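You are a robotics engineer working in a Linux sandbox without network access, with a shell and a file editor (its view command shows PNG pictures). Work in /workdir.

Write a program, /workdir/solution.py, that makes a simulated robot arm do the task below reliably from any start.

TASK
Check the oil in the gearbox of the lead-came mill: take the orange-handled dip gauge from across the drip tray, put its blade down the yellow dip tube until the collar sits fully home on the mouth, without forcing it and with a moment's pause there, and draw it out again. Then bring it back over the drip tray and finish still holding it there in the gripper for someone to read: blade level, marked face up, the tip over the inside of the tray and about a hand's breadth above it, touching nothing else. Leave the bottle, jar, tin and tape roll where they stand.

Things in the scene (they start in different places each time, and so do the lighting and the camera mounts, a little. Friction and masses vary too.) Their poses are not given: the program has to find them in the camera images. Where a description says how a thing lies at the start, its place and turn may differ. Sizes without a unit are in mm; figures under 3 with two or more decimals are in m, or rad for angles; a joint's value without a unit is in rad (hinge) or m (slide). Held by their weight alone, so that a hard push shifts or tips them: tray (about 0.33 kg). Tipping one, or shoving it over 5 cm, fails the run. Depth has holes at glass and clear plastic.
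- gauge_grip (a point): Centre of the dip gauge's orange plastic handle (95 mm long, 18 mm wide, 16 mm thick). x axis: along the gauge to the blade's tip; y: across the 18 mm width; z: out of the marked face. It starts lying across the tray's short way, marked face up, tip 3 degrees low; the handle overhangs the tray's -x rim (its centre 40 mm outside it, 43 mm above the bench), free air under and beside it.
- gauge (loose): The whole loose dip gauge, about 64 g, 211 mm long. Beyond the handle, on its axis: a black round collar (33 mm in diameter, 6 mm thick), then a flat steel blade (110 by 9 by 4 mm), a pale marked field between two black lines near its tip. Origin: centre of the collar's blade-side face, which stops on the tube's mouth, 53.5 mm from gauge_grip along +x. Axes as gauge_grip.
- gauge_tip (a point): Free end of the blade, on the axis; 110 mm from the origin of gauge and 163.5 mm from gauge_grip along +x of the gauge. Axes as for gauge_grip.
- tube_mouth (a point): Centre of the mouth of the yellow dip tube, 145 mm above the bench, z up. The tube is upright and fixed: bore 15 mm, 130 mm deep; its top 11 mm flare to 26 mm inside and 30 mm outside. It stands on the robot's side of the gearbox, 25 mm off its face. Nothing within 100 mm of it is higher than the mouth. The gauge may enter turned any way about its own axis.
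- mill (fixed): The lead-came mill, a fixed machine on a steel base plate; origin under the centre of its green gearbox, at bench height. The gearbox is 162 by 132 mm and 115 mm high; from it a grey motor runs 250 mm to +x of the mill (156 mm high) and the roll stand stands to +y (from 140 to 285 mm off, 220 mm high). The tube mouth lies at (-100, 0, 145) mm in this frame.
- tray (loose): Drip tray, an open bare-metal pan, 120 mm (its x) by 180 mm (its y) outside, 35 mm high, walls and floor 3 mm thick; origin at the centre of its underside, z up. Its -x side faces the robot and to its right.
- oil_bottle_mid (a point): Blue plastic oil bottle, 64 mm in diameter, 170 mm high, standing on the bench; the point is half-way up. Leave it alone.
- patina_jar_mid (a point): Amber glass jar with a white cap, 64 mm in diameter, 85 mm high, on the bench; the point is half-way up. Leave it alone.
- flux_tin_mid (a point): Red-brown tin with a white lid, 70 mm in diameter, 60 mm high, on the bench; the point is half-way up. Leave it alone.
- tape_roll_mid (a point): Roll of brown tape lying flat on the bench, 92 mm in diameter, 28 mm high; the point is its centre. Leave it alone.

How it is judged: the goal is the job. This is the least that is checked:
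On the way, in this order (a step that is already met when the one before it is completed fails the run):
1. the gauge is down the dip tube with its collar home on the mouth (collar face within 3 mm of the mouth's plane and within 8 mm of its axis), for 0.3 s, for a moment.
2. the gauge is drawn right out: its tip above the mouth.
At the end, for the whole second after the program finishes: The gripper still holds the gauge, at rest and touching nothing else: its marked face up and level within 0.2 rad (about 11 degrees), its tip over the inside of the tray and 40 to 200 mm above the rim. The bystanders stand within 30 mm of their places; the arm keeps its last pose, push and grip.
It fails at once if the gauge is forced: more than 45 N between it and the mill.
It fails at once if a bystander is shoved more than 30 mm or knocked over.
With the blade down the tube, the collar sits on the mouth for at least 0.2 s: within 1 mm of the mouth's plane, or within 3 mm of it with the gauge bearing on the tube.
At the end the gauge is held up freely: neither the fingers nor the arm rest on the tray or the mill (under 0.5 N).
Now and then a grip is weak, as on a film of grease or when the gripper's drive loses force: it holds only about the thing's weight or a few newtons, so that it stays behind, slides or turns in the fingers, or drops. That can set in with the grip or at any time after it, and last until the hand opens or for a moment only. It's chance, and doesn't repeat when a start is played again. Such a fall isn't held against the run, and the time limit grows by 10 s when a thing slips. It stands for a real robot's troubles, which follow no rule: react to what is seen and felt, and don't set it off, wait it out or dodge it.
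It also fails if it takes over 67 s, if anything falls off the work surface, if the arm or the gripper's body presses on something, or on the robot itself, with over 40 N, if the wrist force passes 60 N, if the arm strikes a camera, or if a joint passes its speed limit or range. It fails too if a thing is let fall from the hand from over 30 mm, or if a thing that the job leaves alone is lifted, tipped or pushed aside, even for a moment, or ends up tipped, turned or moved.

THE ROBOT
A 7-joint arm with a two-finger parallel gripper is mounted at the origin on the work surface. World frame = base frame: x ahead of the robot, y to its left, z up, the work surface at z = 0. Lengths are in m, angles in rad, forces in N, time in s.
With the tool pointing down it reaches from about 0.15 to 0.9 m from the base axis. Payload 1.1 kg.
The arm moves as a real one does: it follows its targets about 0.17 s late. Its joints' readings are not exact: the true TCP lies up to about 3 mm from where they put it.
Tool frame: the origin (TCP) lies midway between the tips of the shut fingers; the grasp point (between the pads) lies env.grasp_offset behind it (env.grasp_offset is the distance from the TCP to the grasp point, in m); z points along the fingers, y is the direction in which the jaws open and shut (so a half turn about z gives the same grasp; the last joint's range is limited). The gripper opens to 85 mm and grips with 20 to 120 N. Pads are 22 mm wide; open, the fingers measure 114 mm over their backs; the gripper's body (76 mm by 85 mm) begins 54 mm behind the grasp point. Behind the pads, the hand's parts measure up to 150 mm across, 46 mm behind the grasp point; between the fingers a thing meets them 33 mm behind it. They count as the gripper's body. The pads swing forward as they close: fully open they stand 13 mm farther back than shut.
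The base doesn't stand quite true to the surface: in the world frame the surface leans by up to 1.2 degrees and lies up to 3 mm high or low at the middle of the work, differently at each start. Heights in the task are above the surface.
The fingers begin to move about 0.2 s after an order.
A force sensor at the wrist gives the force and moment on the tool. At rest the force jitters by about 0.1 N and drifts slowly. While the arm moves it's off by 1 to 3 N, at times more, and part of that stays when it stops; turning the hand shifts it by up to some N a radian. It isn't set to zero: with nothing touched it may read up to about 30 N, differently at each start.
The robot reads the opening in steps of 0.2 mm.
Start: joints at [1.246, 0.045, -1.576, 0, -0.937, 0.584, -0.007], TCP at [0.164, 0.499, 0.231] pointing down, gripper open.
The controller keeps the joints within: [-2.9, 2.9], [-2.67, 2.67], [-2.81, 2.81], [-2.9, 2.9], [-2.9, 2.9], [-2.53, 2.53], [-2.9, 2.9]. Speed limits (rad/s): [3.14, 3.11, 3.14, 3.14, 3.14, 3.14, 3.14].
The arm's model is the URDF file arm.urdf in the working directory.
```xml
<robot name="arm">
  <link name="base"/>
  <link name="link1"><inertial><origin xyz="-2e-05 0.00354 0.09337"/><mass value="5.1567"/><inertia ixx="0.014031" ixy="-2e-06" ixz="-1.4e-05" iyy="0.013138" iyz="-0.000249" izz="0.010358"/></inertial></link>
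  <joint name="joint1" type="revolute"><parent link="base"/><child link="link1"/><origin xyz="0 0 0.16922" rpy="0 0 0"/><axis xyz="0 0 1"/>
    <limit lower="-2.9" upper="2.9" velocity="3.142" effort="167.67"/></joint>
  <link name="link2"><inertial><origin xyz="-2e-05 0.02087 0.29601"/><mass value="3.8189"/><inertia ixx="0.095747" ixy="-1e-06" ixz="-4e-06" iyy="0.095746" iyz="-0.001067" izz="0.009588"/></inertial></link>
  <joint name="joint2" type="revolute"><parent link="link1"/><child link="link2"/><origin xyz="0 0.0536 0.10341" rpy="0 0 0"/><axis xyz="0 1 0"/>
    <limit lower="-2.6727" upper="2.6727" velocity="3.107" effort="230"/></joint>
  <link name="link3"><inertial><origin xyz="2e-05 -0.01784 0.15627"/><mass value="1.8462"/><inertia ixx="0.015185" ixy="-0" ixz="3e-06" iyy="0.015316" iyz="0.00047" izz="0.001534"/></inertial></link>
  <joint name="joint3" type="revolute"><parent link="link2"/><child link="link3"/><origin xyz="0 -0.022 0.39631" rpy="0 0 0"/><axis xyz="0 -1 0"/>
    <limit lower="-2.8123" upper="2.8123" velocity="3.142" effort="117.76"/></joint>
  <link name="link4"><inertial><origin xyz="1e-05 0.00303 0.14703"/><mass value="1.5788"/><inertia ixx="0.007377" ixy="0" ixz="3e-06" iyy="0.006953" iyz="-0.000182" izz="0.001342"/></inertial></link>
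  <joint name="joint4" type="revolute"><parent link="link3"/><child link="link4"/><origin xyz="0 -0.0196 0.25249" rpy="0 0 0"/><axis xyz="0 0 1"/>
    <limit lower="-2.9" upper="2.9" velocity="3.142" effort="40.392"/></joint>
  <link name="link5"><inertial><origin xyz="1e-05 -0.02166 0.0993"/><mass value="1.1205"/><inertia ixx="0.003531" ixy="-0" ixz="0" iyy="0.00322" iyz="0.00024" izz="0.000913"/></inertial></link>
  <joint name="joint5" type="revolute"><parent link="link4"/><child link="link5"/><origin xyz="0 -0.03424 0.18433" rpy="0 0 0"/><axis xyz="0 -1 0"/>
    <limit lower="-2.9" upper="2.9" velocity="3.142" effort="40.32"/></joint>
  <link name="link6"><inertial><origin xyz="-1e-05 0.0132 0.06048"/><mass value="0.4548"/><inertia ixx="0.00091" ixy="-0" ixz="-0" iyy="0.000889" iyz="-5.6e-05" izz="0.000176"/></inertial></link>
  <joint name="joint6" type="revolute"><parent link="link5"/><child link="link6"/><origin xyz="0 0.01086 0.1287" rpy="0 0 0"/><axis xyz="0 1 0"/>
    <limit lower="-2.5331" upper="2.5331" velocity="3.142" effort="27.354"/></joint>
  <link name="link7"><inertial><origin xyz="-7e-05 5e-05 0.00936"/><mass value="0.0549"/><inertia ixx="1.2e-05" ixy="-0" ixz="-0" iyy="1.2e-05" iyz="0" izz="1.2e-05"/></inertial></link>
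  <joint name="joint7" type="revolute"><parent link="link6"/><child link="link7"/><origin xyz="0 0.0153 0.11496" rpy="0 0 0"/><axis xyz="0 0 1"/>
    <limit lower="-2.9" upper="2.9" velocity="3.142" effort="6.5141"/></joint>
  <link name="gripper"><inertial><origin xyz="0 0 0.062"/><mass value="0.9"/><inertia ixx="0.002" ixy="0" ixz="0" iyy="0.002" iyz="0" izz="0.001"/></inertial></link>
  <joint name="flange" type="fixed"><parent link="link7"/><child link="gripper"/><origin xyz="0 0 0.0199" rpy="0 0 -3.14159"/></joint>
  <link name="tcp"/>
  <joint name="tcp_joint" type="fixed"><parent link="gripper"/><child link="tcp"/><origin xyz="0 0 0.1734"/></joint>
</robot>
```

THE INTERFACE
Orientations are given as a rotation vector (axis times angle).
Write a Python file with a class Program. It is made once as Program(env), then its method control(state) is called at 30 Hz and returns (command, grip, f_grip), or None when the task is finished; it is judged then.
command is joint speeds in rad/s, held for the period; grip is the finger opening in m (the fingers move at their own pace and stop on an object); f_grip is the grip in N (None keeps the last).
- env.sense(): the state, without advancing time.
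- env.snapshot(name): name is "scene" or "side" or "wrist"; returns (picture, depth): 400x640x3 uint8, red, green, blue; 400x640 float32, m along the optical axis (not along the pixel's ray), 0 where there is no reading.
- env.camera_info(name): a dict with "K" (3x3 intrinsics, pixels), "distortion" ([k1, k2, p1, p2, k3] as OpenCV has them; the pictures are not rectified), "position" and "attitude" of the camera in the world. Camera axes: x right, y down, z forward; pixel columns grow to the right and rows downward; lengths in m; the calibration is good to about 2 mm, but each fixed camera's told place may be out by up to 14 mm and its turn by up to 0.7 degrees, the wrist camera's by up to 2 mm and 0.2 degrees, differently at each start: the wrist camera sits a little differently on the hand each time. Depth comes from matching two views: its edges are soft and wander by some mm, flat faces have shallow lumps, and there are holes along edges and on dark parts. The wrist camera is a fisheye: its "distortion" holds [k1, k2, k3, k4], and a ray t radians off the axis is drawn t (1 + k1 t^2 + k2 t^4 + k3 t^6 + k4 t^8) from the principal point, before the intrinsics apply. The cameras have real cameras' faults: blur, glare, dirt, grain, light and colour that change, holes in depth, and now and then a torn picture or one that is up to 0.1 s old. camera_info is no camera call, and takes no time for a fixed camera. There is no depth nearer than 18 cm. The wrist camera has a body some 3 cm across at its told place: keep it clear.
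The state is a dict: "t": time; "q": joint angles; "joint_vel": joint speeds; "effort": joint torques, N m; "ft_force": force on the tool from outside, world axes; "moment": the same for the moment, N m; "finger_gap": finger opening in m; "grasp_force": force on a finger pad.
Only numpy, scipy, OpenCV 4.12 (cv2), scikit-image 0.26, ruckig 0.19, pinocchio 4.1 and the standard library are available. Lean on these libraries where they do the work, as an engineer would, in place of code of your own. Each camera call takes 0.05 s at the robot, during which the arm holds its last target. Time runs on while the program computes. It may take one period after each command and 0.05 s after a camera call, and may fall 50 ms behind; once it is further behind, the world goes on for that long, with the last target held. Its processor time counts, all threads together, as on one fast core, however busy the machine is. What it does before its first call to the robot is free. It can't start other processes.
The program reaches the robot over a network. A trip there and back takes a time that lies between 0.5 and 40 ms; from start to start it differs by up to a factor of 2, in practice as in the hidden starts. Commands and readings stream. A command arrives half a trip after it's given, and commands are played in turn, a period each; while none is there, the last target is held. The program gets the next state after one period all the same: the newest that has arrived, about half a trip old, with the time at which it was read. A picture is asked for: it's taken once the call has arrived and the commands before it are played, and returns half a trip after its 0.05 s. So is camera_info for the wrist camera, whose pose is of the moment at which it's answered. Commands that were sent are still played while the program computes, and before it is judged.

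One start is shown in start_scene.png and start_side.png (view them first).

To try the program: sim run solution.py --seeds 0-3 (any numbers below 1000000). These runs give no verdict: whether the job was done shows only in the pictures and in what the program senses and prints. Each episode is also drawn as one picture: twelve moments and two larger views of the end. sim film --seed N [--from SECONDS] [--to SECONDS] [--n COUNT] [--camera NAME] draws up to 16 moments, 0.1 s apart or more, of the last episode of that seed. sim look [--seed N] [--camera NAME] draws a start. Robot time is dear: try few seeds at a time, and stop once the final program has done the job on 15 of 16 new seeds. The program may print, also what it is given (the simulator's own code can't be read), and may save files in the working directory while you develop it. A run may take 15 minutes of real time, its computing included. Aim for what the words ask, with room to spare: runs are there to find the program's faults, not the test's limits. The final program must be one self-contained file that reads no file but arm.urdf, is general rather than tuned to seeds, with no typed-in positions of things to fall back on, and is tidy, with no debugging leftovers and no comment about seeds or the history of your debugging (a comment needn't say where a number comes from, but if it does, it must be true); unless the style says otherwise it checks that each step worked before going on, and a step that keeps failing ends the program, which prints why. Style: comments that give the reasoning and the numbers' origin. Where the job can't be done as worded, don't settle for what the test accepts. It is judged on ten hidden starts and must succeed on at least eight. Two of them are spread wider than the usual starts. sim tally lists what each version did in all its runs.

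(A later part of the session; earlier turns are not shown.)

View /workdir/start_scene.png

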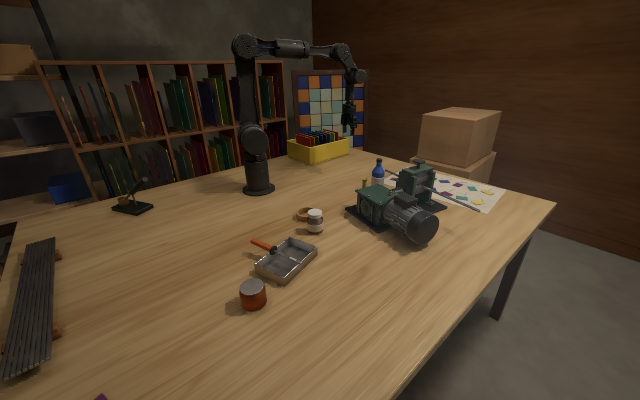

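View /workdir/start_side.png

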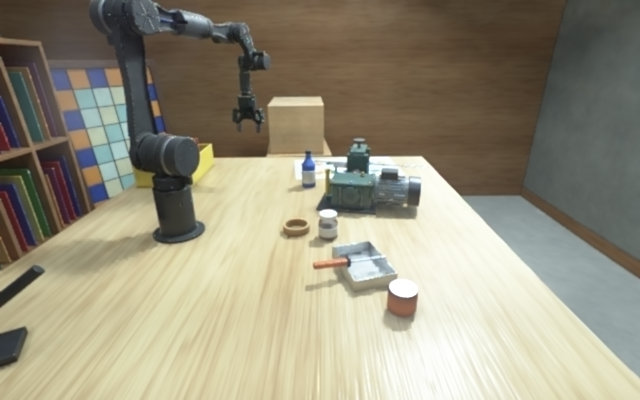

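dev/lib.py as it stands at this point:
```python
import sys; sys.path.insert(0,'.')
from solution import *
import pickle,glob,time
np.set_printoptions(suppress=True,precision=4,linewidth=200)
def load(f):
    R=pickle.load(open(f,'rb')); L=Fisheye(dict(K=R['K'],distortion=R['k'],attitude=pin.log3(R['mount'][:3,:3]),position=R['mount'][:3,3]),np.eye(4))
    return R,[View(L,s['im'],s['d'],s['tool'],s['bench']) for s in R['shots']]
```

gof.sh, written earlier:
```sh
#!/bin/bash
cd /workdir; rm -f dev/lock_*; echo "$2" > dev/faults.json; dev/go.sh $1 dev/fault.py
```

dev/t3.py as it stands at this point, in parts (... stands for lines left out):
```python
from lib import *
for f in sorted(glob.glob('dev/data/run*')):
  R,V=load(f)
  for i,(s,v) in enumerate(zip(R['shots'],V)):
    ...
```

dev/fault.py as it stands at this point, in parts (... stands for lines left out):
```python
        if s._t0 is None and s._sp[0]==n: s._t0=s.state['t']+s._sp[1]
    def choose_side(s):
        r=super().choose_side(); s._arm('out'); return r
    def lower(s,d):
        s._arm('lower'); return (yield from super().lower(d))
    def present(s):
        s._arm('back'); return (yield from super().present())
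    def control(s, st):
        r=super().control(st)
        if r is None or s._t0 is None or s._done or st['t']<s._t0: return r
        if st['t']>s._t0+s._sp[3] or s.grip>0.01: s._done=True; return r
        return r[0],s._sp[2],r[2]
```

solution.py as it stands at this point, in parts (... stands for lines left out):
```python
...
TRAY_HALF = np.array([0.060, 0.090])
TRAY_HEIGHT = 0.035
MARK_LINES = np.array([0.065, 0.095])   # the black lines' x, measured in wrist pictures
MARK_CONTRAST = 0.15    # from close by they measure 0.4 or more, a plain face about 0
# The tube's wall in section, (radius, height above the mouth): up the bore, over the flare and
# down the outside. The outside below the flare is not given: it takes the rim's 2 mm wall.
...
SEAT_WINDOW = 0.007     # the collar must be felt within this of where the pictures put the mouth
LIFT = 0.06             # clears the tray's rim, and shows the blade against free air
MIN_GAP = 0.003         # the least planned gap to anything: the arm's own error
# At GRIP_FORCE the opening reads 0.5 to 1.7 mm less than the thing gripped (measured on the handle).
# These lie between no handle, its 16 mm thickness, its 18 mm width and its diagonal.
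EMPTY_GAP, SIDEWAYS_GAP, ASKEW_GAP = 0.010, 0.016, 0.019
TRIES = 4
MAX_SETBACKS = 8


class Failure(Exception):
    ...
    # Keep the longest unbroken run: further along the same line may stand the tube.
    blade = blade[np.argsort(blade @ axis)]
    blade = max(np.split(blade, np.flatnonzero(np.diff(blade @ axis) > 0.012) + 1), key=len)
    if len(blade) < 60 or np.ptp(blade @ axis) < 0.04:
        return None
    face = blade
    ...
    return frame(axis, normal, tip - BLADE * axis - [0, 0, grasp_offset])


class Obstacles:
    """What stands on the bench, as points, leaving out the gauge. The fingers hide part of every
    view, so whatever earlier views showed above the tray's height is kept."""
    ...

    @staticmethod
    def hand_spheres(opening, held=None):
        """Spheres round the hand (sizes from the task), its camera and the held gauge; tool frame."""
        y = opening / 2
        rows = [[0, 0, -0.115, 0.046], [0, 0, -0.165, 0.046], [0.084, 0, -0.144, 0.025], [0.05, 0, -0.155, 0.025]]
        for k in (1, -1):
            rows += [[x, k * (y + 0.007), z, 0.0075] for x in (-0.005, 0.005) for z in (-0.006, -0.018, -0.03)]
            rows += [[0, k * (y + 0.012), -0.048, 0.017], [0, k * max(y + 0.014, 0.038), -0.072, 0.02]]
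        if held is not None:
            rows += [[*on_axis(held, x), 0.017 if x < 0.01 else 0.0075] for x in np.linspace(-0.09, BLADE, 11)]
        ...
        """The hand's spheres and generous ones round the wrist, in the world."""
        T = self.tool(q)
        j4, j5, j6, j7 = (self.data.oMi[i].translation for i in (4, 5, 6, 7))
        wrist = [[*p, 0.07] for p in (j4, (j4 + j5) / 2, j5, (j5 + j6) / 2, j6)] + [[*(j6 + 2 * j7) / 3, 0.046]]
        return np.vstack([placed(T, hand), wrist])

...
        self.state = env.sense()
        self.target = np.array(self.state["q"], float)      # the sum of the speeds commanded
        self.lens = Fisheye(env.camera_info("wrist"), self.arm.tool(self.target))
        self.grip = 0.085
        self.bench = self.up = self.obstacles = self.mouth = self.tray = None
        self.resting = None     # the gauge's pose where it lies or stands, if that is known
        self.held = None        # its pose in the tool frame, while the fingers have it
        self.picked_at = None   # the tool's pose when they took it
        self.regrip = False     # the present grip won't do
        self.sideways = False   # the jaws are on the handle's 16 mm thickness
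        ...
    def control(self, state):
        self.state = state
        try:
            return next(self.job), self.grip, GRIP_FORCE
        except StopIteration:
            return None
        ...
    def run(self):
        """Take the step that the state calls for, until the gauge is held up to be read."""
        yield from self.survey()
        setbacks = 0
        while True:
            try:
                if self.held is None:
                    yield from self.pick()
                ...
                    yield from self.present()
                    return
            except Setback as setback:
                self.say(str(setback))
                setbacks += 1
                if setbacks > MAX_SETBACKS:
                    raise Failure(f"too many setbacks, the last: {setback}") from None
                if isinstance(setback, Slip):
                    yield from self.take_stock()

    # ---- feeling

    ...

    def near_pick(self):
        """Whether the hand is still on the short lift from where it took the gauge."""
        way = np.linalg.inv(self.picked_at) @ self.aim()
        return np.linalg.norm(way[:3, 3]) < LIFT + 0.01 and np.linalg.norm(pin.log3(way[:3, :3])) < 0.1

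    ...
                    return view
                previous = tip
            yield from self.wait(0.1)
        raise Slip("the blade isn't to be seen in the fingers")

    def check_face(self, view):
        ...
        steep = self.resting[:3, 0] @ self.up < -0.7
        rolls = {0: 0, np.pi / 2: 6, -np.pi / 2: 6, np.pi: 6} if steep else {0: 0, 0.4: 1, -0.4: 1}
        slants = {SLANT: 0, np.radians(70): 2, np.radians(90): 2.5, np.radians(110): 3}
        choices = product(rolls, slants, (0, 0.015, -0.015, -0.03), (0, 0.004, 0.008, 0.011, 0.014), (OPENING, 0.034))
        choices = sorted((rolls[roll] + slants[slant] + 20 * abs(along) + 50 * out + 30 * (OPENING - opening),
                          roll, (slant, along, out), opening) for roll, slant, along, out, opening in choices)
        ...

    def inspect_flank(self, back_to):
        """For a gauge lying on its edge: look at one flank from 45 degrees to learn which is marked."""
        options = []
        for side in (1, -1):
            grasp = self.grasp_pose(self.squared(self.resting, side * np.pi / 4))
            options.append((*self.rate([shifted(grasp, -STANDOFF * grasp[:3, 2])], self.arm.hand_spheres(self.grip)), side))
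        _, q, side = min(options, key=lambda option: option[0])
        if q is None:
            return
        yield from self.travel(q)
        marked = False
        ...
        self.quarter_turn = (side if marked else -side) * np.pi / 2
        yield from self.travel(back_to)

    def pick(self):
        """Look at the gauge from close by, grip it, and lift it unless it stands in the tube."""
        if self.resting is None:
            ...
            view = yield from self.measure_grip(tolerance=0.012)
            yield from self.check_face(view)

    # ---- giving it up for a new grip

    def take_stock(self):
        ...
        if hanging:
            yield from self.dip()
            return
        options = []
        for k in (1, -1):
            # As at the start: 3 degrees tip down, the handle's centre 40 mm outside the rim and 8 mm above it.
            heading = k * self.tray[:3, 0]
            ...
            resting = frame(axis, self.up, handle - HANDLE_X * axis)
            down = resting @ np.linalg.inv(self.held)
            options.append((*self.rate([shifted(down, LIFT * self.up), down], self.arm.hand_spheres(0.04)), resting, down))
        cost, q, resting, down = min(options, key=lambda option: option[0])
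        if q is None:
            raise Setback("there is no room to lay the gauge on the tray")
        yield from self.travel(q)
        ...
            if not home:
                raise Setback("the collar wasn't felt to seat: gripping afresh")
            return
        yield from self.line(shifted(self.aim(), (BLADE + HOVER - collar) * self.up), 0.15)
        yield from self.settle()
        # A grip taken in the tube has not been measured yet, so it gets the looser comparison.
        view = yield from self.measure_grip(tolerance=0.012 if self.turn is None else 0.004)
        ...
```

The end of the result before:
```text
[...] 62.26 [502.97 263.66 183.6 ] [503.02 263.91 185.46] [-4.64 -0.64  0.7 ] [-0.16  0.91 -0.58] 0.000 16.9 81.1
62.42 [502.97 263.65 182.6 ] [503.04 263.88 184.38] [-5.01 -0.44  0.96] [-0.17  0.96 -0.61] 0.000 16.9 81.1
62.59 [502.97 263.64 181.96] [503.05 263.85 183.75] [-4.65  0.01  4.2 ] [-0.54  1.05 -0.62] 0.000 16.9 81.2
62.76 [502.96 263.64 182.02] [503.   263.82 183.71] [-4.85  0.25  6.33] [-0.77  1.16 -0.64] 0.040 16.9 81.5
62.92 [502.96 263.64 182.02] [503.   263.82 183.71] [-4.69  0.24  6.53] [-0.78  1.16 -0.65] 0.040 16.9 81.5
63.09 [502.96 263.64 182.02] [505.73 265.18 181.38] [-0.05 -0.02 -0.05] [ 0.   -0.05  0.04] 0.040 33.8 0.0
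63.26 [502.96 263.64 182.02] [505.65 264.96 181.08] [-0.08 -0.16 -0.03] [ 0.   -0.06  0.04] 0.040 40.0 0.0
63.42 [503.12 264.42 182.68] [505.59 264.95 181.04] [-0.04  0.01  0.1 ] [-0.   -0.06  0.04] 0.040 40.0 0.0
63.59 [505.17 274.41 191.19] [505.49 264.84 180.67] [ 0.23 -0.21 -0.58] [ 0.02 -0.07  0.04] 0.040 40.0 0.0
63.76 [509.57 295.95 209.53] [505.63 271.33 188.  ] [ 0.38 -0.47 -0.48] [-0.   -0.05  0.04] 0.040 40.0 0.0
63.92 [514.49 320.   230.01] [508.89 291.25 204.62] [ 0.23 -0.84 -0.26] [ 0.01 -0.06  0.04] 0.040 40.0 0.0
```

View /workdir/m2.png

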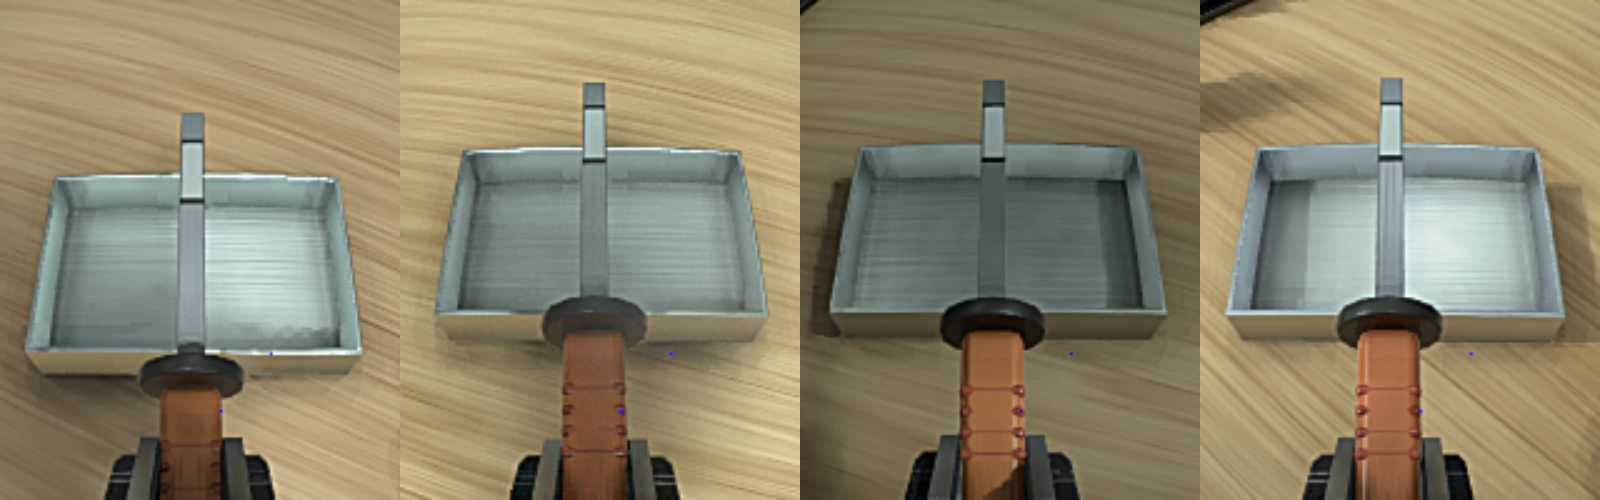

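```bash
cd /workdir; cat > dev/e4.py <<'EOF'
exec(open('dev/ed.py').read())
between('# At GRIP_FORCE the opening','TRIES = 4','''# The pads give up to 2.8 mm at GRIP_FORCE (measured), so the handle is first felt with a quarter
# of that. These openings lie between no handle, its 16 mm thickness, its 18 mm width and its diagonal.
FEEL_FORCE = 20.0
EMPTY_GAP, SIDEWAYS_GAP, ASKEW_GAP = 0.010, 0.0166, 0.019
''')
rep('MAX_SETBACKS = 8\n','MAX_STEPS = 20          # the job takes three if nothing goes wrong\n')
rep("        self.grip = 0.085\n","        self.grip, self.squeeze = 0.085, GRIP_FORCE\n")
rep("return next(self.job), self.grip, GRIP_FORCE","return next(self.job), self.grip, self.squeeze")
rep('''        setbacks = 0
        while True:
''','''        trouble = "no grip would do"
        for _ in range(MAX_STEPS):
''')
rep('''                self.say(str(setback))
                setbacks += 1
                if setbacks > MAX_SETBACKS:
                    raise Failure(f"too many setbacks, the last: {setback}") from None
                if isinstance(setback, Slip):
                    yield from self.take_stock()
''','''                trouble = str(setback)
                self.say(trouble)
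                if isinstance(setback, Slip):
                    yield from self.take_stock()
        raise Failure(f"too many setbacks, the last: {trouble}")
''')
# split pick
between('    def pick(self):','    # ---- giving it up','''    def look_closely(self):
        """Correct the resting pose from the stand-off. Returns whether the gauge lies on its edge."""
        expected, self.resting = self.resting, None
        for _ in range(TRIES):
            gauge = find_gauge(self.look(own_bench=True))
            if gauge is not None:
                break
            yield from self.wait(0.1)
        else:
            raise Setback("the gauge isn't where it was expected")
        # Of the handle's four faces, keep to the one the plan was made for.
        face = max((k * gauge[:3, i] for i in (1, 2) for k in (1, -1)), key=lambda n: n @ expected[:3, 2])
        standing = self.is_standing(gauge)
        axis = -self.up if standing else gauge[:3, 0]
        self.resting = frame(axis, face, on_axis(gauge, HANDLE_X) - HANDLE_X * axis)
        if (np.linalg.norm(on_axis(gauge, HANDLE_X) - on_axis(expected, HANDLE_X)) > 0.012
                or angle_between(axis, expected[:3, 0]) > 0.12 or standing and face @ expected[:3, 2] < 0.95):
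            raise Setback("the gauge lies otherwise than the grasp was planned for")
        return not standing and abs(gauge[:3, 1] @ self.up) > abs(gauge[:3, 2] @ self.up)

    def close_fingers(self):
        """Feel the handle's width, then grip it. Returns whether the grip is square and firm."""
        self.grip, self.squeeze = 0.0, FEEL_FORCE
        yield from self.wait(0.7)
        for _ in range(20):
            gap = self.state["finger_gap"]
            yield from self.wait(2 * DT)
            if abs(gap - self.state["finger_gap"]) < 0.0003:
                break
        self.sideways, self.squeeze = gap < SIDEWAYS_GAP, GRIP_FORCE
        yield from self.wait(0.4)
        return EMPTY_GAP < self.state["finger_gap"] < ASKEW_GAP and self.state["grasp_force"] > GRIP_FORCE / 2

    def pick(self):
        """Look at the gauge from close by, grip it, and lift it unless it stands in the tube."""
        if self.resting is None:
            yield from self.search()
        roll, shape, self.grip, q = self.plan_grasp()
        yield from self.travel(q)
        on_edge = yield from self.look_closely()
        if on_edge and self.turn is None:
            yield from self.inspect_flank(q)
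        gauge = self.squared(self.resting, roll)
        grasp = self.grasp_pose(gauge, *shape)
        yield from self.line(shifted(grasp, -0.03 * grasp[:3, 2]), 0.2)
        if not (yield from self.line(grasp, 0.06, TOUCH_FORCE)):
            yield from self.back_off()
            self.resting = None
            raise Setback("the hand touched something on its way to the handle")
        yield from self.wait(0.1)
        if not (yield from self.close_fingers()):
            yield from self.release(self.resting)
            raise Setback("the fingers didn't get a firm, square grip")
        self.held, self.picked_at = np.linalg.inv(self.tool()) @ gauge, None
        self.say("gauge gripped")
        if self.is_standing(gauge):
            return
        # With a steeper grip the blade is inside the depth camera's blind zone, so that one only
        # serves to move the gauge to where there is room for the plain one.
        self.regrip = shape[0] > SLANT
        if not self.regrip:
            self.picked_at = self.aim()
        if not (yield from self.line(shifted(self.aim(), LIFT * self.up), 0.15, 3 * TOUCH_FORCE)):
            raise Slip("the gauge is caught on something")
        yield from self.settle()
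        if not self.regrip:
            # Closing squares and centres the gauge, so this first comparison is a looser one.
            view = yield from self.measure_grip(tolerance=0.012)
            yield from self.check_face(view)

''')
rep('''        way = np.linalg.inv(self.picked_at)''','''        if self.picked_at is None:
            return False
        way = np.linalg.inv(self.picked_at)''')
rep("# the tool's pose when they took it","# the tool's pose when they took it, if it can go back there")
rep('(0, 0.015, -0.015, -0.03)','(0, 0.01, -0.015, -0.03)')
rep('np.ptp(blade @ axis) < 0.04','np.ptp(blade @ axis) < 0.03')
rep('MARK_CONTRAST = 0.15    # from close by they measure 0.4 or more, a plain face about 0','MARK_CONTRAST = 0.22    # from close by they measured 0.4 or more, the other faces under 0.15')
# spheres
rep('''        """Spheres round the hand (sizes from the task), its camera and the held gauge; tool frame."""''',
'''        """Spheres round the hand, its camera and the held gauge, in the tool frame. Sizes are the
        task's; all but the fingertips have some 5 mm added for the map's errors."""''')
rep("[[0, 0, -0.115, 0.046], [0, 0, -0.165, 0.046], [0.084, 0, -0.144, 0.025], [0.05, 0, -0.155, 0.025]]","[[0, 0, -0.115, 0.052], [0, 0, -0.165, 0.052], [0.084, 0, -0.144, 0.03], [0.05, 0, -0.155, 0.03]]")
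rep("[[0, k * (y + 0.012), -0.048, 0.017], [0, k * max(y + 0.014, 0.038), -0.072, 0.02]]","[[0, k * (y + 0.012), -0.050, 0.021], [0, k * max(y + 0.014, 0.04), -0.074, 0.025]]")
rep("/ 3, 0.046]]","/ 3, 0.052]]")
# lay-down choice
between('        options = []\n        for k in (1, -1):\n            # As at the start','        cost, q, resting, down','''        options, hand = [], self.arm.hand_spheres(OPENING)
        for k, shift in product((1, -1), (0, 0.05, -0.05)):
            # As at the start: 3 degrees tip down, the handle's centre 40 mm outside the rim and 8 mm above it.
            axis = unit(k * self.tray[:3, 0] - np.tan(np.radians(3)) * self.up)
            handle = to_world(self.tray, np.array([-k * (TRAY_HALF[0] + 0.04), shift, 0.008]))
            resting = frame(axis, self.up, handle - HANDLE_X * axis)
            down, grasp = resting @ np.linalg.inv(self.held), self.grasp_pose(resting)
            cost, q = self.rate([shifted(down, LIFT * self.up), down], hand)
            cost += self.rate([shifted(grasp, -STANDOFF * grasp[:3, 2]), grasp], hand)[0]
            options.append((cost + 10 * abs(shift), q, resting, down))
''')
rep('''        if q is None:
            raise Setback("there is no room to lay''','''        if not np.isfinite(cost):
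            raise Failure("there is no room to lay''')
rep('''        yield from self.line(shifted(self.aim(), (BLADE + HOVER - collar) * self.up), 0.15)
''','''        if not (yield from self.line(shifted(self.aim(), (BLADE + HOVER - collar) * self.up), 0.15, 4 * TOUCH_FORCE)):
            raise Setback("the blade sticks in the tube")
''')
# colour fallback
rep('class Obstacles:','''def collar_in_place(view, gauge):
    """Whether the orange handle meets the black collar where this pose has it, to some 4 mm."""
    points = to_world(gauge, np.array([[-0.011, 0, 0.008], [-COLLAR_THICK, 0, 0.013]]))
    handle, collar = view.sample(view.picture[..., 0].astype(np.float32), points)
    return collar < 0.7 * handle and view.sample(view.red, points)[0] > 0.1


class Obstacles:''')
rep('''        raise Slip("the blade isn't to be seen in the fingers")''','''        # In shadow the blade may give no depth; then the colour picture has to vouch for the grip.
        if previous is None and collar_in_place(view, view.tool @ self.held):
            return view
        raise Slip("the blade isn't to be seen in the fingers")''')
save()
EOF
python dev/e4.py
cat > dev/t5.py <<'E'
from lib import *
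T=[]
for f in sorted(glob.glob('dev/data/run*'))[1:]:
  R,V=load(f); o=[]
  for s,v in zip(R['shots'],V):
    if s['held'] is not None:
        g=v.tool@s['held']; o.append(''.join(str(int(collar_in_place(v,shifted(g,d*g[:3,0])))) for d in (-.012,0,.012)))
  print(f[-9:],o)
for f,i in (('17280',7),('17281',10)):
  R,V=load(glob.glob(f'dev/data/*{f}.pkl')[0]); v=V[i]; g=find_gauge(v)
  print([mark_contrast(v,frame(g[:3,0],turned(v.bench[:3],g[:3,0],k*np.pi/2),g[:3,3])) for k in (1,-1)])
  T.append(cv2.resize(v.picture[70:270,240:420,::-1],None,fx=4,fy=4))
cv2.imwrite('m.png',np.hstack(T))
E
python dev/t5.py
python - <<'E'
s=open('dev/fault.py').read()
s=s.replace("        r=super().control(st)\n","        if len(s._sp)>4 and s._t0 is not None and s._t0<st['t'] and (not s._done or st['t']<s._te+.5) and st['finger_gap']>.012:\n            st=dict(st,grasp_force=78.)\n        r=super().control(st)\n").replace("s._done=True; return r","s._done=True; s._te=st['t']; return r")
s=s.replace("    def lower(","    def look(s,*a,**k):\n        v=super().look(*a,**k)\n        if len(s._sp)>4 and s._t0 is not None and not s._done and s.state['finger_gap']>.012: s.state=dict(s.state,grasp_force=78.)\n        return v\n    def lower(")
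open('dev/fault.py','w').write(s)
E
dev/gof.sh 13-16 '[["back",3.1,0.03,0.3],["back",1.5,0.01797,99,"grease"],["lower",0.0,0.03,0.3],["out",0.3,0.01797,99]]'
```

View /workdir/m.png

```text
_3129.pkl ['010', '010', '010', '010', '010', '010']
_5309.pkl ['010', '010', '010', '010', '010', '010', '010']
_5317.pkl ['010', '010', '010', '010', '010', '010']
_5310.pkl ['010', '010', '010', '010', '010', '010']
_5313.pkl ['010', '010', '010', '010', '010', '010']
10252.pkl ['000', '010', '010', '010', '010', '000', '000']
10257.pkl ['010', '010', '010', '010', '010', '010']
17275.pkl ['010', '010', '010', '000', '000', '000', '010', '010']
17278.pkl ['010', '000', '000', '000', '010', '010', '010', '000', '010', '010']
17280.pkl ['010', '010', '010', '010', '010', '010', '010']
17281.pkl ['010', '010', '010', '010', '010', '010', '010', '010', '010', '010']
[np.float64(-0.0010164027244372598), np.float64(0.0033856999175769786)]
[np.float64(-0.00856536773614991), np.float64(-0.003736006516580792)]
seed 13: ran (30.07 s, 0.68 s of it while the program computed)
  peaks (forces smoothed over 0.04 s; joint_speed as a share of its limit): {'wrist_N': 6.63, 'joint_speed': 0.56}
  printed:
    FAULT ['back', 1.5, 0.01797, 99, 'grease']
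      9.2 s  gauge gripped
     22.4 s  collar home, -0.0 mm from where it was expected
     24.7 s  gauge drawn out
     28.7 s  held to be read: 0.2 degrees off level, tip 100 mm above the rim and 2 mm from the tray's middle
    dev/data/run_1799217241_23438.pkl
seed 14: ran (35.02 s, 0.77 s of it while the program computed)
  peaks (forces smoothed over 0.04 s; joint_speed as a share of its limit): {'wrist_N': 14.92, 'joint_speed': 0.55}
  printed:
    FAULT ['lower', 0.0, 0.03, 0.3]
     10.6 s  gauge gripped
     16.6 s  the grip has gone weak
     17.1 s  the gauge has left the fingers
     21.9 s  the gauge lies otherwise than the grasp was planned for
     26.1 s  gauge gripped
     27.5 s  collar home, -0.4 mm from where it was expected
     29.8 s  gauge drawn out
     33.7 s  held to be read: 0.2 degrees off level, tip 101 mm above the rim and 2 mm from the tray's middle
    dev/data/run_1799217241_23442.pkl
seed 15: ran (43.0 s, 0.53 s of it while the program computed)
  peaks (forces smoothed over 0.04 s; joint_speed as a share of its limit): {'wrist_N': 6.39, 'joint_speed': 0.54}
  printed:
    FAULT ['back', 3.1, 0.03, 0.3]
      9.5 s  gauge gripped
     22.8 s  collar home, 0.2 mm from where it was expected
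     25.1 s  gauge drawn out
     28.8 s  the grip has gone weak
     38.6 s  gauge gripped
     41.6 s  held to be read: 0.1 degrees off level, tip 100 mm above the rim and 1 mm from the tray's middle
    dev/data/run_1799217241_23444.pkl
seed 16: stopped at 67.00 s: out of time (67.0 s, 0.56 s of it while the program computed)
  peaks (forces smoothed over 0.04 s; joint_speed as a share of its limit): {'wrist_N': 7.72, 'joint_speed': 0.56}
  printed:
    FAULT ['out', 0.3, 0.01797, 99]
     11.7 s  the fingers didn't get a firm, square grip
     16.9 s  the fingers didn't get a firm, square grip
     22.1 s  the fingers didn't get a firm, square grip
     27.3 s  the fingers didn't get a firm, square grip
     32.5 s  the fingers didn't get a firm, square grip
     36.5 s  gauge gripped
     38.6 s  the grip has gone weak
     49.0 s  gauge gripped
     61.9 s  collar home, -0.6 mm from where it was expected
     64.2 s  gauge drawn out
    dev/data/run_1799217241_23441.pkl
seed 13 drawn, picture: /workdir/pics/film_20_13.png
seed 14 drawn, picture: /workdir/pics/film_20_14.png
seed 15 drawn, picture: /workdir/pics/film_20_15.png
seed 16 drawn, picture: /workdir/pics/film_20_16.png
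4 run
```

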